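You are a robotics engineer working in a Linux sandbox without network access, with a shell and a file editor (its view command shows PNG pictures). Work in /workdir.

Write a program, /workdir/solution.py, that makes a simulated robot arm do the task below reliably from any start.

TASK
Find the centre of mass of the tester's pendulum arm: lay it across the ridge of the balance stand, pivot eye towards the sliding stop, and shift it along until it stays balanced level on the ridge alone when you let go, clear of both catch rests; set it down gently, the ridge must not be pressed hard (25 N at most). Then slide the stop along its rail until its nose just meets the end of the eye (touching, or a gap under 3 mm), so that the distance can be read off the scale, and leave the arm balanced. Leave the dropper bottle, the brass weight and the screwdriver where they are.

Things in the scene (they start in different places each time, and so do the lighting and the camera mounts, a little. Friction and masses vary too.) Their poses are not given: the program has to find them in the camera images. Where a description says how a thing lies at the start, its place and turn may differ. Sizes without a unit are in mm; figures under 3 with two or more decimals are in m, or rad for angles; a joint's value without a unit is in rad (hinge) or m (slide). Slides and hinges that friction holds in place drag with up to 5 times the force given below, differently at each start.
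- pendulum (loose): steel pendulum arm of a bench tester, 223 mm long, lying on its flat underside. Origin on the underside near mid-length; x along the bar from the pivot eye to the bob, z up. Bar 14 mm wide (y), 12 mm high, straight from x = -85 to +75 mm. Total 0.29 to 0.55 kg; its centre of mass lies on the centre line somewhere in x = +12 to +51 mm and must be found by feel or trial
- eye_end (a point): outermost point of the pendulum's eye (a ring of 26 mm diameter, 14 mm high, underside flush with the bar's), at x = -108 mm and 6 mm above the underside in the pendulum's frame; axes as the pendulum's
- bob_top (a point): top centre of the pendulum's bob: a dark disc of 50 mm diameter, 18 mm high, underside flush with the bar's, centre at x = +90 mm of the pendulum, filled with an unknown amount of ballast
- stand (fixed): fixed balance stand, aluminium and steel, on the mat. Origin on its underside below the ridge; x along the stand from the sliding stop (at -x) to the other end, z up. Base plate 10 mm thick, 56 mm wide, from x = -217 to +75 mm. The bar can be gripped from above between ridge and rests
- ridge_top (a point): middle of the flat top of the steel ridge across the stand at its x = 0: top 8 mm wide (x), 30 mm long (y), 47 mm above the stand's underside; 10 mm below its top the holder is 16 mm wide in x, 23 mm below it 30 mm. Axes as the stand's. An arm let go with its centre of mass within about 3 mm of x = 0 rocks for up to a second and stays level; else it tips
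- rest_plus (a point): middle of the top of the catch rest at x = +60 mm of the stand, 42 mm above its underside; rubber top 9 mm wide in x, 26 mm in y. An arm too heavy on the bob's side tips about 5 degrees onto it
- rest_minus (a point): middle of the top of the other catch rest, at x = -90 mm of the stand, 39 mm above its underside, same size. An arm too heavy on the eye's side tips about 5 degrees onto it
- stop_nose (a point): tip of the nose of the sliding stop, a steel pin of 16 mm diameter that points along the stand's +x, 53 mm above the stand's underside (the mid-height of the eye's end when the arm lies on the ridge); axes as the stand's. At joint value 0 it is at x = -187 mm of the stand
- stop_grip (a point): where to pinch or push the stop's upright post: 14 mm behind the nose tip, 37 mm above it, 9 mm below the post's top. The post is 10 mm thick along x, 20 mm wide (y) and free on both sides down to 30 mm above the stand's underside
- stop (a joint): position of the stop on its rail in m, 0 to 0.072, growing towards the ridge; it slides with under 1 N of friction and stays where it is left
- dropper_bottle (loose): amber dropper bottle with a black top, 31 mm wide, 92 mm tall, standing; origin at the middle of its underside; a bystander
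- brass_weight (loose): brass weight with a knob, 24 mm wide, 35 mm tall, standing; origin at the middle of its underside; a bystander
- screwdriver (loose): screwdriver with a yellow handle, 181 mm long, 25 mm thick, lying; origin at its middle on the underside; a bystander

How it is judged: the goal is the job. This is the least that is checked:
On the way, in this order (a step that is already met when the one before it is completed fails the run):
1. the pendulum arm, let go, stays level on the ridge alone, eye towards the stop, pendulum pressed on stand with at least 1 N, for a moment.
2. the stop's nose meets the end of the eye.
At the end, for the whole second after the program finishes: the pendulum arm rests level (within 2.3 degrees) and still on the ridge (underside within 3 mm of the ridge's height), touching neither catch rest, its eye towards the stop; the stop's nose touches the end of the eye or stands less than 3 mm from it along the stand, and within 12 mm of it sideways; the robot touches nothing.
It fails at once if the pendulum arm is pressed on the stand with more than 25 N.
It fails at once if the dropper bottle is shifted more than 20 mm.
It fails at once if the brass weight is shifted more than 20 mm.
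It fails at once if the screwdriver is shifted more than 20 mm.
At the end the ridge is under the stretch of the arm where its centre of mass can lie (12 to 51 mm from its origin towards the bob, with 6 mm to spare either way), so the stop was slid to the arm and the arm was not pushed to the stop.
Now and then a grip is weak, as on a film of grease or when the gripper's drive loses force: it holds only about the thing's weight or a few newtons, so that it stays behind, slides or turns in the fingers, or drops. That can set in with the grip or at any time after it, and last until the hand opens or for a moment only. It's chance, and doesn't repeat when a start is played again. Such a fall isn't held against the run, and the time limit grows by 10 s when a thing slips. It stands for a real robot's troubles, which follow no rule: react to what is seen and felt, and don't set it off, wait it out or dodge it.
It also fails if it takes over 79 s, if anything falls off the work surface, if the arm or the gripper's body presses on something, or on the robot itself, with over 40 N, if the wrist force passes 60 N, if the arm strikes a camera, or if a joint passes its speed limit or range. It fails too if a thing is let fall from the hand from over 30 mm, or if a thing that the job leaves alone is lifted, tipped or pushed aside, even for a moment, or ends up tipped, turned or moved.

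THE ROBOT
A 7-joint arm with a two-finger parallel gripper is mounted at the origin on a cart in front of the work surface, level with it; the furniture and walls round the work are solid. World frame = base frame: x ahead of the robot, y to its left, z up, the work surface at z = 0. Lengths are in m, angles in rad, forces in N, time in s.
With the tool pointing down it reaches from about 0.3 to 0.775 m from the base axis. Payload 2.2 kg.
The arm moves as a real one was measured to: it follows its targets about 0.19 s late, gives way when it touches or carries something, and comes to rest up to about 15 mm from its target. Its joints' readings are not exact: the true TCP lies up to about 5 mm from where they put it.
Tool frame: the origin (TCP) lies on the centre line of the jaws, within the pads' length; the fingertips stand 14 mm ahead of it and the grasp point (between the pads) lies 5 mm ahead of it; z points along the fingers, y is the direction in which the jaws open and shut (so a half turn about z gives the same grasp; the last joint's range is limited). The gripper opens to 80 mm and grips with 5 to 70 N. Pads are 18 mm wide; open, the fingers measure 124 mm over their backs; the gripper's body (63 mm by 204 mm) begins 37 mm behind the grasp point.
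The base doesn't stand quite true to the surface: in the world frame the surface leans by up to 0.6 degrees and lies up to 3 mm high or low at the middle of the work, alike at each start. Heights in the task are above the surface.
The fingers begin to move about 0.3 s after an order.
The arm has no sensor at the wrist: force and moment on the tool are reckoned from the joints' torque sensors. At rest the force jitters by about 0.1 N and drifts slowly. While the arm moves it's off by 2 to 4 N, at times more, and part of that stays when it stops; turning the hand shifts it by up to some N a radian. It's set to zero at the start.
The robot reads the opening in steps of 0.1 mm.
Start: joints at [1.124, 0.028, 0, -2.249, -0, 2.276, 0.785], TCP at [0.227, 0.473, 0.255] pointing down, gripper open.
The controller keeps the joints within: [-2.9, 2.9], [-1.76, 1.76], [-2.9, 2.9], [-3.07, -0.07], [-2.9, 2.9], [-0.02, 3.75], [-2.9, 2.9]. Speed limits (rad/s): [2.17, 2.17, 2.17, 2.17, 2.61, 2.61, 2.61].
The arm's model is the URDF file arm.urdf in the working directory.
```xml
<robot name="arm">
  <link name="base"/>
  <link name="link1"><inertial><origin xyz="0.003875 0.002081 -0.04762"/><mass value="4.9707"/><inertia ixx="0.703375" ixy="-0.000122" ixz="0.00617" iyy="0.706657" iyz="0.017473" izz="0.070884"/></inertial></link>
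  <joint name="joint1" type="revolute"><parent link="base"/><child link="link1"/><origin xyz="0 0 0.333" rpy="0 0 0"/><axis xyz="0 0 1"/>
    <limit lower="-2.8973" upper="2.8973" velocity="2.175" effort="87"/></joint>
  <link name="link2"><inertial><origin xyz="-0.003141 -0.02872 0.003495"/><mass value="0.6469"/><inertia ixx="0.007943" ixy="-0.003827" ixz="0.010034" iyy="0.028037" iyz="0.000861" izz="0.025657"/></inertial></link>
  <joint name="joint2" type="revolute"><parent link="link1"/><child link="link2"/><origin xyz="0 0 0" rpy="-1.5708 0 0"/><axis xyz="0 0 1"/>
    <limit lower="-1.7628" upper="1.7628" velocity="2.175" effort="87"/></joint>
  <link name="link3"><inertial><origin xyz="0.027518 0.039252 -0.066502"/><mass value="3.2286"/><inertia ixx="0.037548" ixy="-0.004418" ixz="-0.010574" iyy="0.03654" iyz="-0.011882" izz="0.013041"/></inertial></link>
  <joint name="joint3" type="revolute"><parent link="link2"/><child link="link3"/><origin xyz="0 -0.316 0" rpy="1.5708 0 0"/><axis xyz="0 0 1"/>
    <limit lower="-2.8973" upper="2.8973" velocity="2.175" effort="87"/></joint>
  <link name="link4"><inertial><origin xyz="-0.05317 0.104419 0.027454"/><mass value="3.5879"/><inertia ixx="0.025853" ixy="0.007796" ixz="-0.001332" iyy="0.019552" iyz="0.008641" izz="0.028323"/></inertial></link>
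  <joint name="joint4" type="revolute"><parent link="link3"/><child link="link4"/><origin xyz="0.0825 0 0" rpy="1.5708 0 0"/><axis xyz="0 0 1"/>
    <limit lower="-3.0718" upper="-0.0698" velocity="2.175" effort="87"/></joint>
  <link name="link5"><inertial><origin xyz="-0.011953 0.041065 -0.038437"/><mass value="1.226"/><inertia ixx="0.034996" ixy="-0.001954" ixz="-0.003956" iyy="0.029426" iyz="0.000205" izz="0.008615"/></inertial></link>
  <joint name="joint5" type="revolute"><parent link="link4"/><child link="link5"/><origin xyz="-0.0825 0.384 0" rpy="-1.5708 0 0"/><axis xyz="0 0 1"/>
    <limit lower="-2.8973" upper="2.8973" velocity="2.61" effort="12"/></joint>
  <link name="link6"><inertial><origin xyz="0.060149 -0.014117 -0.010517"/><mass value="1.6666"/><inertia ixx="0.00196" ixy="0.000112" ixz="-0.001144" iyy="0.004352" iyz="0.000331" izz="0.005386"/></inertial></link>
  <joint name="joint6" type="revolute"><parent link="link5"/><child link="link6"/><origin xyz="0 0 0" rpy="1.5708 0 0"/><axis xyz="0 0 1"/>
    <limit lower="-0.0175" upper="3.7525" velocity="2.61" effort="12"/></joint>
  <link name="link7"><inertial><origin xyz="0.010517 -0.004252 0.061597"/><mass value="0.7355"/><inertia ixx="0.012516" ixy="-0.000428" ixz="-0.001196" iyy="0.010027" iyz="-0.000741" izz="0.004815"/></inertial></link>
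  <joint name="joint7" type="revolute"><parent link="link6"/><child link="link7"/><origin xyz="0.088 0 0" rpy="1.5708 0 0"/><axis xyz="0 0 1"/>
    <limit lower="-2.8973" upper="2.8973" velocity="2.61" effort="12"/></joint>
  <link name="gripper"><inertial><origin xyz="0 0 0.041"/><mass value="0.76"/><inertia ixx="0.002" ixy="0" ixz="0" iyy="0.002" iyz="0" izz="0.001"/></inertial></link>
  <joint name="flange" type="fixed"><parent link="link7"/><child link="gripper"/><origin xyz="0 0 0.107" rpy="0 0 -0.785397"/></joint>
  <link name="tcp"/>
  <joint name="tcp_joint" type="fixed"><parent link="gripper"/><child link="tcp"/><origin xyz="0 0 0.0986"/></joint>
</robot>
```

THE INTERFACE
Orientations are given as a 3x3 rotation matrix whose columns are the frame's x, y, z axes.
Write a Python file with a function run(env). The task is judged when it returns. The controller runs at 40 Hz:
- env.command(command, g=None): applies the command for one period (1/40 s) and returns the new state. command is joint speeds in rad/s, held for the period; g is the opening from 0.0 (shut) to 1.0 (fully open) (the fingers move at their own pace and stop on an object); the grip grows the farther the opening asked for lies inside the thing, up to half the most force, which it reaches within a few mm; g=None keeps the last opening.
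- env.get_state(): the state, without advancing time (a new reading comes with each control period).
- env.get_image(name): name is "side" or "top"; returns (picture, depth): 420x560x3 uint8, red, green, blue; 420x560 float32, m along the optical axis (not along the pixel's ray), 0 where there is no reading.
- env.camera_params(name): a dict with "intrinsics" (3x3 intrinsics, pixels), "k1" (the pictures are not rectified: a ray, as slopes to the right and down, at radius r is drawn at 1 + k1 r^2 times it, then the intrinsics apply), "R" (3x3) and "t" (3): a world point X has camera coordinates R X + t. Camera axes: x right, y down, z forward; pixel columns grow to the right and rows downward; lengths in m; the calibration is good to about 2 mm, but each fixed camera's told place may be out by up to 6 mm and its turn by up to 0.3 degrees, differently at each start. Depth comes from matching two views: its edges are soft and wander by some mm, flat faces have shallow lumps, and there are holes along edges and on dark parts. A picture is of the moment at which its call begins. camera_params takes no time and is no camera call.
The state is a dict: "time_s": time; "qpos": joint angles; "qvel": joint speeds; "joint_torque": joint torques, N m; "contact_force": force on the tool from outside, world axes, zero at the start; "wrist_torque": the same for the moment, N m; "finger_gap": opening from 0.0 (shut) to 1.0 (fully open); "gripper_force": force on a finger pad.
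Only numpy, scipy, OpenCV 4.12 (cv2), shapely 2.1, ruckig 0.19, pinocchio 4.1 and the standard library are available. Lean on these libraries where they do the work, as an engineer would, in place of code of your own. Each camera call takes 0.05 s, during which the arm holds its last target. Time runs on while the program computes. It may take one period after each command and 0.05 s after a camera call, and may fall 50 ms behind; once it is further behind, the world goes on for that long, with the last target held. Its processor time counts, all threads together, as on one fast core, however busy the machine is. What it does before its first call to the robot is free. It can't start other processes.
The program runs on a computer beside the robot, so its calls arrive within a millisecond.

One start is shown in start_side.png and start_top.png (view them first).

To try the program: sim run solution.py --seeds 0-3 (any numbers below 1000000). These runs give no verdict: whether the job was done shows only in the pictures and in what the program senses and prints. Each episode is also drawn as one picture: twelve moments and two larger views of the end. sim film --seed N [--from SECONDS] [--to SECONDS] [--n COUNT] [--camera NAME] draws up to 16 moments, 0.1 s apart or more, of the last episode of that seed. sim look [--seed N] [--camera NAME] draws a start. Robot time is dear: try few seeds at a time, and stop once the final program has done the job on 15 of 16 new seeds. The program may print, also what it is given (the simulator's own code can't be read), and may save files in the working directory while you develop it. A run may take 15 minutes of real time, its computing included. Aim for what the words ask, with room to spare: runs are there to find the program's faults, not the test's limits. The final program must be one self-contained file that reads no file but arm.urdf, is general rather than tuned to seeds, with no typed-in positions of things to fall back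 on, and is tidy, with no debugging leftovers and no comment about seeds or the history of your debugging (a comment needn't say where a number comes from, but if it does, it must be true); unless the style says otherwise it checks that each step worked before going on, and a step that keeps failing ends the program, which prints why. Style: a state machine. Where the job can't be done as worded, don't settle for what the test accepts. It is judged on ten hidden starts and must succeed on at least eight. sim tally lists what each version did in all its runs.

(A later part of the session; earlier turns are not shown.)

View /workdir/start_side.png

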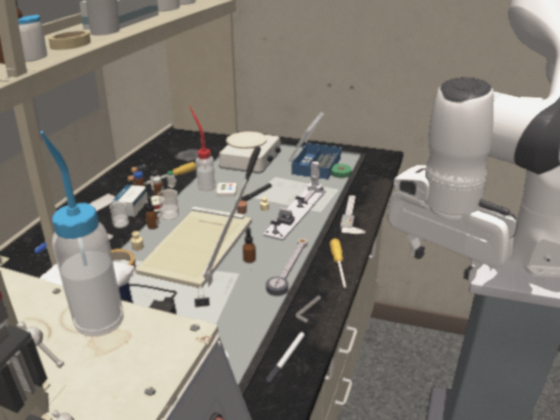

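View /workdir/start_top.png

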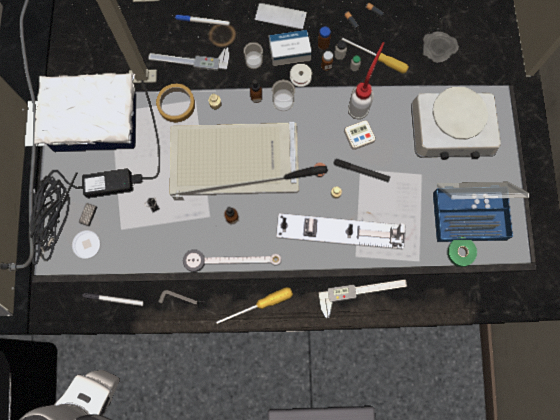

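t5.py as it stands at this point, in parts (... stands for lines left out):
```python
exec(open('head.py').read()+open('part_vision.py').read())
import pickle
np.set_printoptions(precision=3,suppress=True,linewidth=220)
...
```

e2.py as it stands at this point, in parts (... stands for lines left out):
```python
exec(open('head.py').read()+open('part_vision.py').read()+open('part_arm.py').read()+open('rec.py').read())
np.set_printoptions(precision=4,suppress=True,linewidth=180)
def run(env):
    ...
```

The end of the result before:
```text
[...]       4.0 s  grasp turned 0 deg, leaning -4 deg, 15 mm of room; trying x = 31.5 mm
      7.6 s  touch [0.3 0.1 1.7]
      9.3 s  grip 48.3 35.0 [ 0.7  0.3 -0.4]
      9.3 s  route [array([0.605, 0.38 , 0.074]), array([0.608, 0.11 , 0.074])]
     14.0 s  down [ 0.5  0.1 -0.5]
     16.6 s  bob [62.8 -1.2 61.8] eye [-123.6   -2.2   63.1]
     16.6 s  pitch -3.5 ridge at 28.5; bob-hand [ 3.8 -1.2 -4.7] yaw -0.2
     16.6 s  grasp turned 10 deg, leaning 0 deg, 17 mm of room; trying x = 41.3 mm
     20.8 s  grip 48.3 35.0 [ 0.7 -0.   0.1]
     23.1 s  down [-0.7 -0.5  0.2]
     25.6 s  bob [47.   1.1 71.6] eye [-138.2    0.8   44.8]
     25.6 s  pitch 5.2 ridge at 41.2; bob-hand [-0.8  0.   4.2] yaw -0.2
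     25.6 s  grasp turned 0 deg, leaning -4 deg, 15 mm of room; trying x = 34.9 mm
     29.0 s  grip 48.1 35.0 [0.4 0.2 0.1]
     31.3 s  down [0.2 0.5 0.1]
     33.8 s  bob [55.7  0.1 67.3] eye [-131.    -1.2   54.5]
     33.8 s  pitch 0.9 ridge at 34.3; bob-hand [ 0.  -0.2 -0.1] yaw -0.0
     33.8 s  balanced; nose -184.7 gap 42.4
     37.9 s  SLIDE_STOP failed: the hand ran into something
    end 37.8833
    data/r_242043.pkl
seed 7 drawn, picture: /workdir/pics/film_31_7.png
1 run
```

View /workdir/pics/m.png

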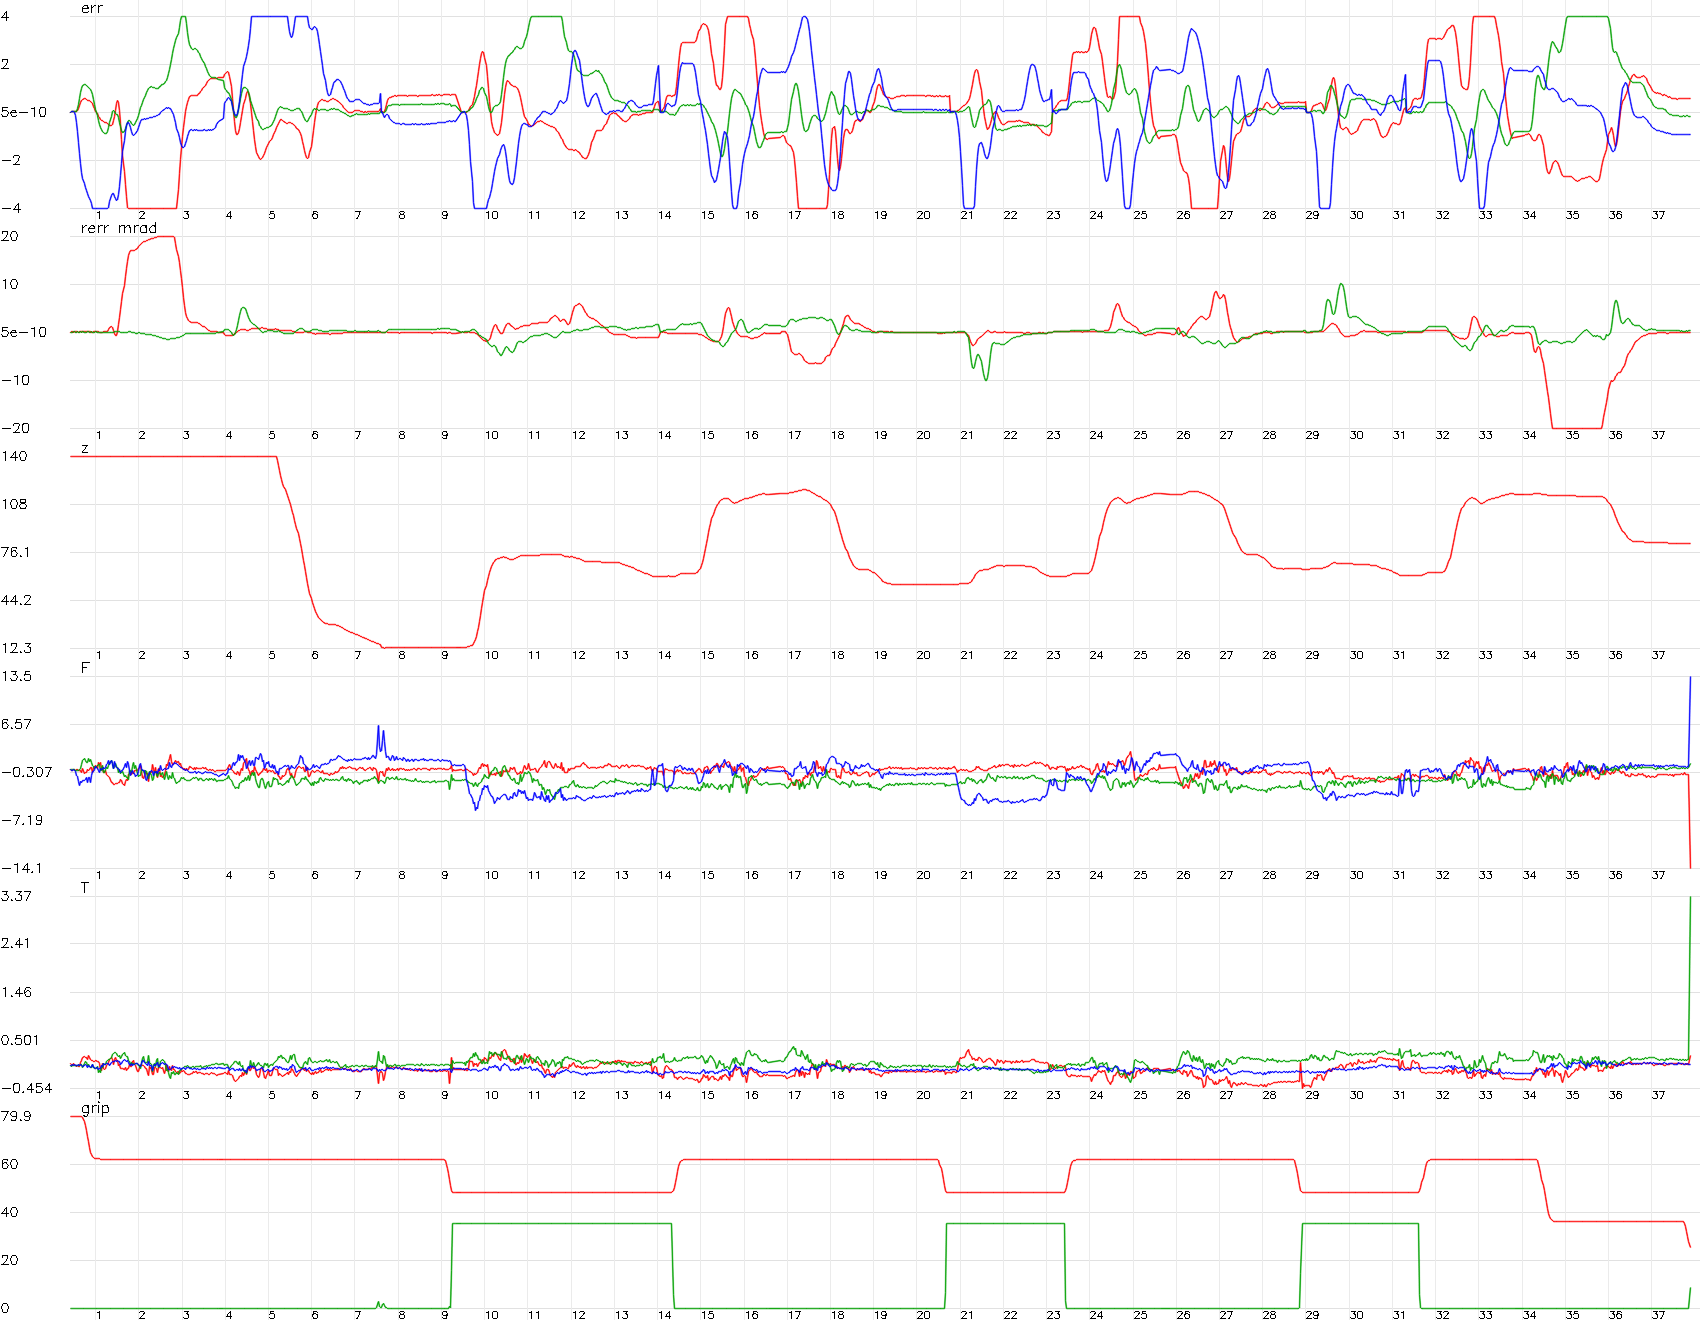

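```bash
cd /workdir; python - <<'E'
s=open('part_vision.py').read()
a=s.index("class Camera:");b=s.index("class View:")
s=s[:a]+'''class Camera:
    """The top camera. After the first look it works in the mat's frame, in which z is the height above the mat."""

    def __init__(self, env):
        self.env = env
        p = env.camera_params("top")
        self.K, self.k1, self.R, self.t = (np.asarray(p[k]) for k in ("intrinsics", "k1", "R", "t"))
        self.rays = self.mat = None

    def look(self, frames):
        colours, depths = zip(*(self.env.get_image("top") for _ in range(frames)))
        colour = sum(c.astype(np.float32) for c in colours) / frames
        count = sum((d > 0).astype(np.float32) for d in depths)
        depth = sum(depths) / np.maximum(count, 1)
        around = cv2.blur(depth, (7, 7)) / np.maximum(cv2.blur(np.sign(count), (7, 7)), 1e-3)
        depth = np.where(count > 0, depth, around)
        if self.mat is None:
            self.rays = self.pixel_rays(depth.shape)
            self.mat = self.fit_mat(self.points(depth), colour.mean(2))
            self.R, self.t = self.R @ self.mat.R, self.t + self.R @ self.mat.origin
        points = self.points(depth)
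        points[depth < 0.1, 2] = 0.0
        return View(self, colour, points)

    def pixel_rays(self, shape):
        rows, cols = np.indices(shape)
        drawn = np.dstack([cols - self.K[0, 2], rows - self.K[1, 2]]) / np.diag(self.K)[:2]
        slope = drawn
        for _ in range(6):
            slope = drawn / (1 + self.k1 * (slope[..., :1] ** 2 + slope[..., 1:] ** 2))
        return np.dstack([slope, np.ones(shape)])

    def points(self, depth):
        return ((self.rays * depth[..., None] - self.t) @ self.R).astype(np.float32)

    @staticmethod
    def fit_mat(points, grey):
        """Pose of the plane through the light, low points within reach."""
        low = (np.hypot(points[..., 0], points[..., 1]) < REACH + 0.1) & (abs(points[..., 2]) < 0.025)
        points = points[low & (grey > 0.6 * np.median(grey[low & (grey > grey[low].mean())]))]
        basis = np.c_[points[:, :2], np.ones(len(points))]
        plane = np.array([0, 0, np.median(points[:, 2])])
        for band in (8, 5, 4, 3, 3):
            near = abs(points[:, 2] - basis @ plane) < band * MM
            plane = np.linalg.lstsq(basis[near], points[near, 2], rcond=None)[0]
        return Pose([0, 0, plane[2]], 0.0, plane[0], plane[1])

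    def project(self, points):
        seen = points @ self.R.T + self.t
        slope = seen[..., :2] / seen[..., 2:]
        slope = slope * (1 + self.k1 * (slope ** 2).sum(-1, keepdims=True))
        return slope * np.diag(self.K)[:2] + self.K[:2, 2]

    def on_ray(self, points, heights):
        """The points at given heights that are seen in the same pixels as these."""
        lens = -self.t @ self.R
        return lens + (points - lens) * ((heights - lens[2]) / (points[..., 2] - lens[2]))[..., None]


'''+s[b:]
s=s.replace("3.8 * (np.hypot","3.5 * (np.hypot")
s=s.replace("chosen = (soft > 0.02) & (soft < 0.25) & (np.hypot(view.points[..., 0], view.points[..., 1]) < REACH + 0.15)",
"robot = cv2.dilate(soft, np.ones((15, 15))) > 0.235\n    chosen = (soft > 0.02) & ~robot & (np.hypot(view.points[..., 0], view.points[..., 1]) < REACH + 0.15)")
s=s.replace("    return points[(abs(x) > 0.125) | (abs(y) > BOB_RADIUS + 5 * MM) | (z > BOB_HEIGHT + 0.012)]\n",
'''    points = points[(abs(x) > 0.125) | (abs(y) > BOB_RADIUS + 5 * MM) | (z > BOB_HEIGHT + 0.012)]
    points = points[np.argsort(-points[:, 2])]
    cells = np.floor(points[:, :2] / GRID).astype(int) @ [1, 10000]
    return points[np.unique(cells, return_index=True)[1]]
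''')
open('part_vision.py','w').write(s)

s=open('part_arm.py').read()
s=s.replace('''        self.mat = np.zeros(3)          # the mat's plane
        self.offset = np.zeros(3)       # from the camera's coordinates to the robot's
''','''        self.mat = WORLD                # the mat's frame as the joint readings have it
''').replace("is given in the camera's coordinates","is given in the mat's frame")
s=s.replace('''        tips = tcp + FINGERTIP * R[:, 2] - self.offset
        tips[2] -= self.mat @ [tips[0], tips[1], 1]
        return Pose.of(tips, R @ HAND_TO_TOOL.T)
''','''        return Pose.of(self.mat.local(tcp + FINGERTIP * R[:, 2]), self.mat.R.T @ R @ HAND_TO_TOOL.T)
''').replace('''        rotation = hand.R @ HAND_TO_TOOL
        place = hand.origin + self.offset + [0, 0, self.mat @ [*hand.origin[:2], 1]] - FINGERTIP * rotation[:, 2]
''','''        rotation = self.mat.R @ hand.R @ HAND_TO_TOOL
        place = self.mat.at(*hand.origin) - FINGERTIP * rotation[:, 2]
''').replace('''    def correct(self, known):
        """Shift the map from camera to robot, so that the hand at rest is at a known place."""
        self.offset = self.offset + self.hand().origin - known
''','''    def correct(self, error):
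        """Allow for the hand, which is at rest, having been found to be off its readings by `error`."""
        self.mat = self.mat.placed(*self.mat.at(*np.negative(error)))
''').replace("        if np.linalg.norm(self.force) > FORCE_LIMIT:\n            self.halt()\n","        self.load += 0.4 * (self.force - self.load)\n        if np.linalg.norm(self.load) > FORCE_LIMIT:\n")
s=s.replace("        self.command = self.q\n","        self.command, self.load = self.q, np.zeros(3)\n")
open('part_arm.py','w').write(s)

s=open('part_task.py').read()
s=s[:s.index("# ---------------------------------------------------------------- the job")]+'''# ---------------------------------------------------------------- the job

SIDE_MARGIN, TOP_MARGIN, WANTED_ROOM = 9 * MM, 14 * MM, 14 * MM
TRAVEL_HEIGHT = POST_TOP + TOP_MARGIN
CAP_IN_HAND = 294 * MM              # the wrist cap's height above the fingertips
WIDE_OPENING, NARROW_OPENING, BOB_SQUEEZE = 64 * MM, 57 * MM, 35 * MM
ABOVE_BAR = 0.8 * MM
TIPPED = {-1: np.radians(-4.7), 0: 0.0, 1: np.radians(5.05)}       # pitch on either rest, and level
EYE_SEEN_BELOW_BOB = 12 * MM        # in the depth image, for a level pendulum on the stand
BALANCE_REACH = 3 * MM
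POST_WIDTH, POST_OPENING, POST_GRIP_HEIGHT = 20 * MM, 36 * MM, 84 * MM
AIMED_GAP, GOOD_GAP = 1.1 * MM, (-1.0 * MM, 2.0 * MM)
MOST_FAILURES, MOST_TRIALS, MOST_SLIDES = 5, 8, 5


def grasp_pose(turn, lean, ease):
    """The hand in the pendulum's frame. It pinches the part of the bob that stands above the bar, with the jaws
    along the bar but for `turn`; `lean` tips it sideways and `ease` lifts its end beyond the bob."""
    height = BAR_HEIGHT + ABOVE_BAR + abs(np.tan(lean)) * BAR_WIDTH / 2 + np.tan(ease) * 0.04
    return Pose([BOB_X, 0, height], turn, ease, lean)


class State(Enum):
    SURVEY = auto()
    CALIBRATE = auto()
    GRASP = auto()
    CARRY = auto()
    SET_DOWN = auto()
    INSPECT = auto()
    SLIDE_STOP = auto()
    RECOVER = auto()
    DONE = auto()


class Lying(Enum):
    ON_MAT = auto()
    ON_RIDGE = auto()       # along the stand, level or tipped
    ASKEW = auto()          # anywhere else that a fall has left it


class Job:
    """One method for each state; each returns the next state or raises StepFailed."""

    def __init__(self, env):
        self.templates = stand_templates()
        self.arm = Arm(env, pin.buildModelFromUrdf("arm.urdf"))
        self.camera = Camera(env)
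        self.stand = self.pendulum = self.obstacles = self.bystanders = None
        self.lying = Lying.ON_MAT
        self.calibrated = False
        self.com = COM_RANGE            # where the centre of mass can still be
        self.trial = None               # the x of the pendulum that is to go on the ridge
        self.grasp = None               # the hand in the pendulum's frame
        self.picked = None              # the hand's pose when it took hold
        self.released = None            # the pendulum's pose, by the joint readings, when it was let go
        self.nose = self.nose_goal = None
        self.trials = self.slides = 0

    def log(self, text):
        print(f"{self.arm.time:5.1f} s  {text}")

    def run(self):
        handlers = {State.SURVEY: self.survey, State.CALIBRATE: self.calibrate, State.GRASP: self.grasp_bob,
                    State.CARRY: self.carry, State.SET_DOWN: self.set_down, State.INSPECT: self.inspect,
                    State.SLIDE_STOP: self.slide_stop, State.RECOVER: self.recover}
        state, failures = State.SURVEY, 0
        while state is not State.DONE:
            try:
                state = handlers[state]()
            except StepFailed as reason:
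                self.log(f"{state.name} failed: {reason}")
                self.arm.watch = None
                self.arm.halt()
                failures += 1
                if failures > MOST_FAILURES:
                    self.log("giving up: too many steps have failed")
                    return
                state = State.RECOVER
        self.log("done: the arm is balanced and the stop meets its eye")

    # ------------------------------------------------------------ planning

    def on_ridge(self, x):
        """The pendulum level on the stand, with its point x on the ridge."""
        return Pose(self.stand.at(-x, 0, RIDGE_HEIGHT), self.stand.yaw)

    def choose_grasp(self, opening):
        """The next trial point, and the squarest grasp that leaves room both at the pick and at the ridge."""
        middle = np.mean(self.com)
        around_pick = self.bystanders if self.lying is Lying.ON_RIDGE else self.obstacles
        best = (np.inf,)
        for turn, lean, ease in product((0, 10, -10, 20, -20, 28, -28), (0, 4, -4, 8, -8), (0, 1.8)):
            awkward = 5 * (turn / 20) ** 2 + 6 * (lean / 8) ** 2 + ease * (1 + abs(lean))
            if awkward >= best[0]:
                continue
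            grasp = grasp_pose(*np.radians([turn, lean, ease]))
            at_pick = clearance(around_pick, self.pendulum * grasp, opening)
            for shift in np.linspace(0, max(np.ptp(self.com) / 2, BALANCE_REACH), 5):
                at_ridge = clearance(self.bystanders, self.on_ridge(middle + shift) * grasp, NARROW_OPENING)
                tight = sum((max(WANTED_ROOM - room, 0) / MM) ** 2 / 8 + 100 * (room < MM) for room in (at_pick, at_ridge))
                cost = awkward + tight + 2 * shift / MM
                if cost < best[0]:
                    best = (cost, min(at_pick, at_ridge), middle + shift, grasp)
        _, room, self.trial, self.grasp = best
        self.log(f"DBG grasp {np.degrees([self.grasp.yaw, self.grasp.roll, self.grasp.pitch]).round()} room {room / MM:.1f} com {np.round(np.array(self.com) / MM, 1)} try {self.trial / MM:.1f}")
        if room < MM:
            raise StepFailed("there is no room for the hand")

    def choose_route(self, start, end):
        """Corners of a low, short way for the hand that avoids carrying the pendulum over other things."""
        routes = [[start, end]]
        for lane in end.origin[0] + span(-0.12, 0.04, 0.02):
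            if lane > min(start.origin[0], end.origin[0]) - 0.07:
                routes += [[start, first.placed(lane, start.origin[1]), end.placed(x=lane), end] for first in (start, end)]
        held = self.grasp.inverse()
        post = self.stand.at(self.nose - POST_FRONT, span(-0.01, 0.01, 0.01), POST_TOP)
        things = np.vstack([nearby(self.bystanders, (start.origin + end.origin) / 2, 0.35), post])
        best = (np.inf,)
        for route in routes:
            poses = list(along(route))
            under = [highest_under(things, pose * held, PENDULUM_OUTLINE) for pose in poses]
            hand = max(highest_under(things, pose, hand_outline(2 * BOB_RADIUS)) for pose in poses)
            height = TOP_MARGIN + max(max(RIDGE_HEIGHT, *under) + self.grasp.origin[2], hand, start.origin[2])
            cost = 0.012 * len(poses) + 3 * height + 0.5 * sum(under)
            if cost < best[0]:
                best = (cost, [corner.placed(z=height) for corner in route])
        self.log(f"DBG route {[np.round(np.r_[r.origin, r.yaw], 3).tolist() for r in best[1]]}")
        return best[1]

    # ------------------------------------------------------------ motions

    def travel(self, target):
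        """Take the empty hand up and across to above a pose; returns the pose it is about to reach."""
        arm = self.arm
        outline = hand_outline(arm.opening)
        height = max(TRAVEL_HEIGHT, *(highest_under(self.obstacles, pose, outline) + TOP_MARGIN
                                      for pose in along([arm.goal, target])))
        if arm.goal.origin[2] < height:
            arm.move(arm.goal.placed(z=height), blend=6 * MM)
        above = target.placed(z=height)
        arm.move(above, blend=6 * MM)
        return above

    def step_back(self):
        """Take the hand towards the robot, out of the camera's way."""
        hand = self.arm.goal
        nearest = min(hand.origin[0], *self.stand.at(np.array(PLATE_X))[:, 0])
        self.arm.move(self.travel(hand.placed(x=max(nearest - 0.18, 0.35))))
        self.arm.wait(0.2)

    def check_hold(self):
        if abs(self.arm.gap - 2 * BOB_RADIUS) > 4 * MM:
            raise StepFailed("the bob is not between the fingers")

    # ------------------------------------------------------------ states

    def survey(self):
        """Find the stand, the stop, the pendulum and what is in the way."""
        view = self.camera.look(4)
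        stand = find_stand(view, self.templates)
        self.pendulum = pose_from(self.camera, *find_pendulum(view), BOB_HEIGHT, 0.0)
        self.obstacles = find_obstacles(view, self.pendulum)
        x, y, _ = stand.local(self.obstacles).T
        self.bystanders = self.obstacles[(abs(x - np.mean(PLATE_X)) > np.ptp(PLATE_X) / 2 + 0.01)
                                         | (abs(y) > PLATE_WIDTH / 2 + 5 * MM)]
        self.nose, self.stand = find_nose(view, stand), stand
        self.arm.mat = self.camera.mat
        self.arm.halt()
        return State.CALIBRATE

    def calibrate(self):
        """Hold the hand above the bob and compare the wrist's place in the picture with the joint readings."""
        arm = self.arm
        arm.opening = WIDE_OPENING
        arm.move(self.travel(Pose(self.pendulum.at(BOB_X), self.pendulum.yaw)))
        arm.wait(0.4)
        view = self.camera.look(2)
        arm.tick()
        expected = arm.hand().at(0, 0, CAP_IN_HAND)
        error = find_wrist_cap(view, expected) - expected
        self.log(f"DBG cap {np.round(error / MM, 1)}")
        arm.correct(error)
        self.calibrated = True
        return State.GRASP

    def grasp_bob(self):
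        arm = self.arm
        self.trials += 1
        if self.trials > MOST_TRIALS:
            raise StepFailed("the arm has not balanced in any trial")
        arm.opening = NARROW_OPENING if self.lying is Lying.ON_RIDGE else WIDE_OPENING
        self.choose_grasp(arm.opening)
        target = self.pendulum * self.grasp
        arm.move(self.travel(target))
        arm.move(target.raised(12 * MM), 0.15)
        arm.settle(1.5 * MM)
        if self.lying is not Lying.ON_RIDGE:
            if not arm.touch_down(target.origin[2] - 15 * MM):
                raise StepFailed("the finger did not meet the bar")
            found = arm.hand().origin[2] + ABOVE_BAR - target.origin[2]
            self.log(f"DBG touch {found / MM:.1f}")
            if self.lying is Lying.ON_MAT:
                arm.correct([0, 0, -found])
            else:
                target = target.raised(found)
        arm.move(target, 0.025)
        arm.settle(0.5 * MM)
        arm.set_fingers(BOB_SQUEEZE)
        self.log(f"DBG grip {arm.gap / MM:.1f} {arm.state['gripper_force']:.1f} {np.round((arm.hand().origin - target.origin) / MM, 1)}")
        arm.halt()
        self.picked = arm.goal
        self.check_hold()
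        return State.CARRY

    def carry(self):
        """Lift the pendulum and bring its trial point just above the ridge."""
        arm = self.arm
        target = self.on_ridge(self.trial) * self.grasp
        arm.watch = self.check_hold
        if self.lying is Lying.ON_RIDGE:
            arm.move(arm.goal.raised(8 * MM), 0.05, blend=2 * MM)
            arm.move(target.raised(7 * MM), 0.05)
        else:
            route = self.choose_route(arm.goal, target)
            for corner in route[:-1]:
                arm.move(corner, 0.2, blend=5 * MM)
            arm.move(route[-1], 0.2)
            arm.move(target.raised(9 * MM), 0.1)
        arm.settle()
        return State.SET_DOWN

    def set_down(self):
        arm = self.arm
        if not arm.touch_down(RIDGE_HEIGHT + self.grasp.origin[2] - 8 * MM):
            raise StepFailed("the pendulum did not meet the ridge")
        arm.watch = None
        self.released = arm.hand() * self.grasp.inverse()
        self.log(f"DBG down {np.round(self.on_ridge(self.trial).local(self.released.origin) / MM, 1)} gap {arm.gap / MM:.1f}")
        arm.set_fingers(NARROW_OPENING)
        self.step_back()
        return State.INSPECT

    def inspect(self):
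        """See how the pendulum lies and where the stop is, and decide what is left to do."""
        view = self.camera.look(4)
        side = self.locate_pendulum(view)
        if self.lying is Lying.ASKEW or self.lying is Lying.ON_MAT:
            self.log("the pendulum is not on the ridge")
            self.released = None
            return self.make_room()
        self.nose = find_nose(view, self.stand)
        ridge_x = self.pendulum.local(self.stand.at(0, 0, RIDGE_HEIGHT))[0]
        self.learn_from_release(side)
        if side:
            self.log(f"with x = {ridge_x / MM:.1f} mm on the ridge it tips towards the {'eye' if side > 0 else 'bob'}")
            self.narrow_down(ridge_x, side)
            return self.make_room()

        eye_x, eye_y, _ = self.stand.local(self.pendulum.at(EYE_END))
        self.com = (ridge_x - BALANCE_REACH, ridge_x + BALANCE_REACH)
        self.log(f"balanced with x = {ridge_x / MM:.1f} mm on the ridge; the nose is {(eye_x - self.nose) / MM:.1f} mm from the eye")
        self.log(f"DBG nose {self.nose / MM:.2f} eye {eye_x / MM:.2f} {eye_y / MM:.1f}")
        if abs(eye_y) > 7 * MM:
            self.log("the eye is out of line with the nose")
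            return self.make_room()
        if GOOD_GAP[0] < eye_x - self.nose < GOOD_GAP[1]:
            return State.DONE
        self.nose_goal = eye_x - AIMED_GAP
        return State.SLIDE_STOP

    def locate_pendulum(self, view):
        """Update the pendulum's pose; on the ridge, returns 0 if it is level, -1 if the bob is down, 1 if the eye is."""
        bob, eye = find_pendulum(view)
        pitch = np.arcsin(np.clip((bob[2] - eye[2] - EYE_SEEN_BELOW_BOB) / (BOB_X - EYE_X), -0.7, 0.7))
        side = min(TIPPED, key=lambda s: abs(TIPPED[s] - pitch))
        (bob_x, bob_y, _), (eye_x, eye_y, _) = self.stand.local(bob), self.stand.local(eye)
        seated_height = RIDGE_HEIGHT + BOB_HEIGHT + np.sin(TIPPED[side]) * (bob_x + side * RIDGE_WIDTH / 2)
        self.log(f"DBG bob {np.round(self.stand.local(bob) / MM, 1)} eye {np.round(self.stand.local(eye) / MM, 1)} pitch {np.degrees(pitch):.1f} dz {(bob[2] - seated_height) / MM:.1f}")
        if (0.025 < bob_x < 0.09 and eye_x < bob_x and max(abs(bob_y), abs(eye_y)) < 0.018
                and abs(bob[2] - seated_height) < 7 * MM and abs(pitch) < np.radians(8)):
            self.lying, self.pendulum = Lying.ON_RIDGE, pose_from(self.camera, bob, eye, seated_height, TIPPED[side])
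        elif bob[2] < BOB_HEIGHT + 6 * MM and eye[2] < BUSH_HEIGHT + 4 * MM:
            self.lying, self.pendulum = Lying.ON_MAT, pose_from(self.camera, bob, eye, BOB_HEIGHT, 0.0)
        else:
            self.lying, self.pendulum = Lying.ASKEW, pose_from(self.camera, bob, eye, bob[2], pitch)
        return side

    def learn_from_release(self, side):
        """The jaws centre the bob and the ridge sets its height, so where it was left shows the readings' error."""
        if self.released is not None:
            seen = self.pendulum.at(BOB_X)
            error = self.stand.R.T @ (seen - self.released.at(BOB_X))
            error[1] = 0.0
            error[2] = RIDGE_HEIGHT - self.released.origin[2] if self.grasp.pitch == 0 else 0.0
            self.log(f"DBG learn {np.round(error / MM, 1)}")
            self.arm.correct(self.stand.R @ np.where(abs(error) < [7 * MM, 0, 2.5 * MM], error, 0))
            self.released = None

    def narrow_down(self, ridge_x, side):
        """Halve the stretch where the centre of mass can be; reopen it if the trials contradict each other."""
        lo, hi = self.com
        edge = ridge_x - side * BALANCE_REACH
        lo, hi = (lo, min(hi, edge)) if side > 0 else (max(lo, edge), hi)
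        self.com = (lo, hi) if lo <= hi else tuple(sorted((edge, edge - side * BALANCE_REACH)))

    def make_room(self):
        """Go on to another trial, but first draw the stop back if the eye could run into it."""
        self.nose_goal = EYE_END - COM_RANGE[1] - 0.015
        return State.SLIDE_STOP if self.nose > self.nose_goal + 7 * MM else State.GRASP

    def slide_stop(self):
        """Pinch the post from the sides and slide it by the distance that was seen."""
        arm = self.arm
        self.slides += 1
        if self.slides > MOST_SLIDES:
            raise StepFailed("the stop does not stay where it should")
        post = Pose(self.stand.at(self.nose - (POST_FRONT + POST_BACK) / 2, 0, POST_GRIP_HEIGHT), self.stand.yaw + np.pi / 2)
        self.log(f"DBG post room {[round(clearance(self.bystanders, post.placed(*(post.origin + d * self.stand.R[:, 0])), POST_OPENING) / MM) for d in (0, self.nose_goal - self.nose)]}")
        arm.opening = POST_OPENING
        arm.move(self.travel(post))
        arm.move(post, 0.1)
        arm.settle()
        for arm.opening in np.linspace(POST_OPENING - 4 * MM, POST_WIDTH - 4 * MM, 26):
            arm.tick(stiff=False)
        arm.set_fingers(POST_WIDTH - 4 * MM)
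        self.log(f"DBG post {arm.gap / MM:.1f} {arm.state['gripper_force']:.1f} {np.round(post.local(arm.hand().origin) / MM, 1)}")
        if abs(arm.gap - POST_WIDTH) > 2.5 * MM:
            raise StepFailed("the post is not between the fingers")
        arm.halt()
        start, distance = arm.goal, self.nose_goal - self.nose

        def slid(by):
            return start.placed(*(start.origin + by * self.stand.R[:, 0]))

        if abs(distance) > 5 * MM:
            arm.move(slid(distance - 4 * MM * np.sign(distance)), 0.04)
        arm.move(slid(distance), 6 * MM)
        arm.wait(0.5)
        moved = (arm.hand().origin - start.origin) @ self.stand.R[:, 0]
        self.log(f"DBG slid {moved / MM:.2f} of {distance / MM:.2f} -> {(self.nose + moved) / MM:.2f} F {np.round(arm.force, 1)}")
        self.nose += moved
        arm.halt()
        arm.set_fingers(POST_OPENING)
        self.step_back()
        return State.INSPECT

    def recover(self):
        """Put back what is still held, get clear, and start again from a fresh look."""
        arm = self.arm
        if self.stand is None:
            return State.SURVEY
        arm.wait(0.3, stiff=False)
        if arm.opening == BOB_SQUEEZE and arm.gap > BOB_SQUEEZE + 5 * MM:
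            if np.linalg.norm(arm.goal.origin - self.picked.origin) > 3 * MM:
                for corner in self.choose_route(arm.goal, self.picked):
                    arm.move(corner, 0.15)
                arm.move(self.picked.raised(0.015), 0.08)
                arm.touch_down(self.picked.origin[2] - 3 * MM)
        arm.set_fingers(max(arm.opening, POST_OPENING if arm.opening < BOB_SQUEEZE else NARROW_OPENING))
        self.step_back()
        return State.INSPECT if self.calibrated else State.CALIBRATE


def run(env):
    Job(env).run()
'''
open('part_task.py','w').write(s)
s=open('part_vision.py').read()
s=s.replace('''    def placed(self,''','''    def inverse(self):
        return Pose.of(self.local(np.zeros(3)), self.R.T)

    def placed(self,''')
a=s.index("def pose_from");b=s.index("def find_nose")
s=s[:a]+'''def pose_from(camera, bob, eye, height, pitch):
    """The pendulum's pose from where its bob and eye are seen, given the height of the bob's top and the pitch."""
    bob = camera.on_ray(bob, height)
    eye = camera.on_ray(eye, Pose(bob, 0.0, pitch).at(EYE_X - BOB_X, 0, BUSH_HEIGHT - BOB_HEIGHT)[2])
    yaw = np.arctan2(bob[1] - eye[1], bob[0] - eye[0])
    return Pose(Pose(bob, yaw, pitch).at(-BOB_X, 0, -BOB_HEIGHT), yaw, pitch)


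'''+s[b:]
open('part_vision.py','w').write(s)
E
sh build.sh
cat > t7.py <<'E'
exec(open('solution.py').read())
import pickle,time
np.set_printoptions(precision=3,suppress=True,linewidth=220)
class E:
    def __init__(s,d): s.d=d;s.i=0
    def camera_params(s,n): return s.d[n+'_p']
    def get_image(s,n): s.i+=1; return s.d[n][s.i%4]
    def get_state(s): return s.d['s']
for l in open('seeds.txt'):
    k,f=l.split();j=Job(E(pickle.load(open(f,'rb'))));j.survey();out=[];j.log=lambda t:out.append(t)
    def cg(op):
        try:j.choose_grasp(op)
        except StepFailed:pass
        return '%s r%s t%.0f'%(np.degrees([j.grasp.yaw,j.grasp.roll,j.grasp.pitch]).round().astype(int),out[-1].split('room')[1].split()[0],j.trial*1e3)
    t0=time.process_time();r=[cg(WIDE_OPENING)];t1=time.process_time();R=j.choose_route(j.pendulum*j.grasp,j.on_ridge(j.trial)*j.grasp);t2=time.process_time()
    j.lying=Lying.ON_RIDGE
    for t,side,com in((.0315,-1,(.0345,.051)),(.0315,1,(.012,.0285)),(.02,-1,(.023,.0285)),(.02,1,(.012,.017)),(.043,-1,(.046,.051))):
        e=-side*.004;j.pendulum=Pose(Pose(j.stand.at(e,0,.047),j.stand.yaw,TIPPED[side]).at(-t-e),j.stand.yaw,TIPPED[side]);j.com=com;r.append(cg(NARROW_OPENING))
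    pr=[round(1e3*clearance(j.bystanders,Pose(j.stand.at(x,0,POST_GRIP_HEIGHT),j.stand.yaw+np.pi/2),POST_OPENING)) for x in(j.nose-.014,-.134)]
    print(k.rjust(2),' | '.join(x.ljust(21) for x in r),'post',pr,'route',len(R),R[1].origin[[0,2]],'%.2f %.2f'%(t1-t0,t2-t1))
E
python t7.py
```

```text
 0 [0 0 0] r11.6 t32     | [ 0 -4  0] r8.7 t43   | [0 0 0] r11.6 t20     | [ 0 -4  0] r8.7 t26   | [0 0 0] r11.6 t14     | [0 0 0] r9.5 t48      post [50, 15] route 4 [0.555 0.074] 0.01 0.37
 1 [0 0 0] r10.4 t32     | [0 0 2] r6.0 t43      | [10 -8  0] r5.7 t20   | [10 -8  0] r4.6 t26   | [10 -8  0] r3.5 t14   | [0 0 2] r6.4 t48      post [50, 18] route 4 [0.577 0.074] 0.02 0.24
 2 [0 0 0] r27.2 t32     | [0 0 0] r23.6 t43     | [0 0 0] r27.2 t20     | [0 0 0] r23.6 t26     | [0 0 0] r27.2 t14     | [0 0 0] r23.6 t48     post [50, 50] route 2 [0.608 0.074] 0.00 0.14
 3 [0 0 2] r11.2 t32     | [0 0 2] r6.0 t43      | [20  0  0] r10.1 t20  | [20 -4  0] r5.3 t26   | [20 -4  0] r7.9 t14   | [0 0 2] r6.7 t48      post [50, 46] route 4 [0.582 0.075] 0.02 0.27
 4 [0 0 0] r12.0 t32     | [-20   4   0] r12.8 t43 | [0 0 0] r12.0 t20     | [-20   4   0] r9.5 t26 | [0 0 0] r12.0 t14     | [-20   0   0] r12.5 t48 post [28, 50] route 4 [0.532 0.121] 0.00 0.19
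 5 [0 0 0] r12.1 t32     | [0 0 0] r19.2 t43     | [0 0 0] r19.2 t20     | [0 0 0] r18.5 t26     | [0 0 0] r18.5 t14     | [0 0 0] r19.2 t48     post [13, 50] route 4 [0.615 0.074] 0.00 0.18
 6 [0 0 0] r19.4 t32     | [0 0 0] r18.5 t43     | [0 0 0] r18.5 t20     | [0 0 0] r18.6 t26     | [0 0 0] r18.6 t14     | [0 0 0] r18.5 t48     post [23, 50] route 4 [0.577 0.074] 0.00 0.27
 7 [0 0 0] r12.7 t32     | [10  0  0] r20.1 t43  | [0 0 0] r12.7 t20     | [10  0  0] r18.1 t26  | [0 0 0] r12.7 t14     | [10  0  0] r22.1 t48  post [50, 50] route 2 [0.608 0.074] 0.00 0.12
 8 [ 0 -8  0] r15.1 t32  | [10 -8  0] r9.4 t43   | [ 0 -8  0] r14.2 t20  | [10 -8  0] r8.4 t26   | [ 0 -8  0] r14.2 t14  | [10 -8  0] r10.7 t48  post [50, 50] route 4 [0.594 0.245] 0.05 0.15
 9 [0 0 0] r50.0 t32     | [0 0 0] r50.0 t43     | [0 0 0] r50.0 t20     | [0 0 0] r50.0 t26     | [0 0 0] r50.0 t14     | [0 0 0] r50.0 t48     post [50, 50] route 2 [0.575 0.074] 0.00 0.20
10 [0 0 0] r18.3 t32     | [0 0 0] r11.7 t43     | [0 0 0] r18.3 t20     | [0 0 0] r11.7 t26     | [0 0 0] r18.3 t14     | [0 0 0] r11.7 t48     post [50, 50] route 2 [0.604 0.074] 0.00 0.15
11 [0 0 0] r12.8 t32     | [28  0  0] r11.3 t43  | [0 0 0] r12.8 t20     | [0 0 2] r5.0 t26      | [0 0 0] r12.8 t14     | [20 -4  0] r9.4 t48   post [32, 50] route 4 [0.527 0.074] 0.00 0.12
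12 [0 0 0] r19.2 t32     | [0 0 0] r22.2 t43     | [0 0 0] r22.2 t20     | [0 0 0] r23.0 t26     | [0 0 0] r22.2 t14     | [0 0 0] r22.2 t48     post [50, 50] route 2 [0.634 0.074] 0.00 0.28
13 [0 0 0] r14.7 t32     | [20  0  0] r16.0 t43  | [0 0 0] r14.7 t20     | [20  0  0] r12.1 t26  | [0 0 0] r14.7 t14     | [10 -4  0] r9.8 t48   post [36, 50] route 4 [0.553 0.118] 0.00 0.13
14 [0 0 0] r12.4 t32     | [0 0 0] r12.4 t43     | [0 0 0] r12.4 t20     | [10 -4  0] r16.1 t26  | [0 0 0] r12.4 t14     | [0 0 0] r12.4 t48     post [46, 50] route 4 [0.601 0.074] 0.00 0.20
15 [0 0 0] r23.8 t32     | [0 0 0] r21.9 t43     | [0 0 0] r22.9 t20     | [0 0 0] r13.9 t26     | [0 0 0] r20.6 t14     | [0 0 0] r23.8 t48     post [43, 50] route 4 [0.59  0.074] 0.00 0.20
16 [0 0 0] r11.3 t32     | [10 -4  0] r9.8 t43   | [0 0 0] r11.3 t20     | [20 -4  0] r13.9 t26  | [0 0 0] r11.3 t14     | [10 -4  0] r11.6 t48  post [50, 32] route 4 [0.608 0.074] 0.00 0.15
17 [0 0 0] r13.3 t32     | [0 0 0] r11.2 t43     | [0 0 0] r11.2 t20     | [ 0 -4  0] r20.7 t26  | [0 0 0] r11.2 t14     | [0 0 0] r12.9 t48     post [19, 50] route 2 [0.638 0.074] 0.00 0.32
18 [0 0 0] r50.0 t32     | [0 0 0] r50.0 t43     | [0 0 0] r50.0 t20     | [0 0 0] r48.7 t26     | [0 0 0] r47.8 t14     | [0 0 0] r50.0 t48     post [15, 50] route 2 [0.601 0.074] 0.00 0.18
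19 [ 0 -4  0] r15.0 t32  | [0 0 2] r8.2 t43      | [ 0 -4  0] r15.6 t20  | [0 0 2] r7.8 t26      | [0 0 0] r11.3 t14     | [0 0 2] r8.6 t48      post [50, 50] route 4 [0.57  0.074] 0.01 0.19
20 [0 0 0] r24.0 t32     | [0 0 0] r19.4 t43     | [0 0 0] r24.0 t20     | [0 0 0] r19.4 t26     | [0 0 0] r24.0 t14     | [0 0 0] r19.4 t48     post [50, 50] route 4 [0.563 0.074] 0.00 0.24
21 [0 0 0] r36.2 t32     | [0 0 0] r32.1 t43     | [0 0 0] r36.2 t20     | [0 0 0] r32.1 t26     | [0 0 0] r36.2 t14     | [0 0 0] r32.1 t48     post [50, 50] route 2 [0.62  0.074] 0.00 0.25
22 [0 0 0] r11.2 t32     | [10 -4  0] r11.5 t43  | [0 0 0] r11.2 t20     | [10 -4  0] r9.5 t26   | [0 0 0] r11.2 t14     | [10 -4  0] r13.5 t48  post [50, 48] route 4 [0.595 0.074] 0.00 0.15
23 [ 0 -8  0] r14.4 t32  | [ 0 -8  0] r15.2 t43  | [ 0 -8  0] r14.1 t20  | [ 0 -8  0] r14.4 t26  | [ 0 -8  0] r12.5 t14  | [10 -4  0] r9.3 t48   post [30, 50] route 4 [0.595 0.251] 0.06 0.22
24 [ 0 -4  0] r10.8 t32  | [ 0 -4  0] r10.8 t43  | [ 0 -4  0] r10.6 t20  | [ 0 -4  0] r10.9 t26  | [ 0 -4  0] r10.9 t14  | [ 0 -4  0] r10.8 t48  post [50, 50] route 2 [0.648 0.087] 0.03 0.26
25 [0 0 0] r15.9 t32     | [0 0 2] r8.9 t43      | [0 0 0] r13.4 t20     | [0 0 2] r8.5 t26      | [10  0  0] r14.3 t14  | [0 0 2] r9.2 t48      post [50, 50] route 4 [0.568 0.074] 0.00 0.19
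26 [0 0 0] r32.2 t32     | [0 0 0] r24.3 t43     | [0 0 0] r23.2 t20     | [0 0 0] r13.4 t26     | [0 0 0] r19.5 t14     | [0 0 0] r35.6 t48     post [50, 50] route 4 [0.585 0.074] 0.00 0.17
27 [0 0 0] r15.4 t32     | [0 0 0] r37.7 t43     | [0 0 0] r37.7 t20     | [0 0 0] r37.7 t26     | [0 0 0] r37.7 t14     | [0 0 0] r38.3 t48     post [32, 50] route 2 [0.618 0.074] 0.00 0.19
```

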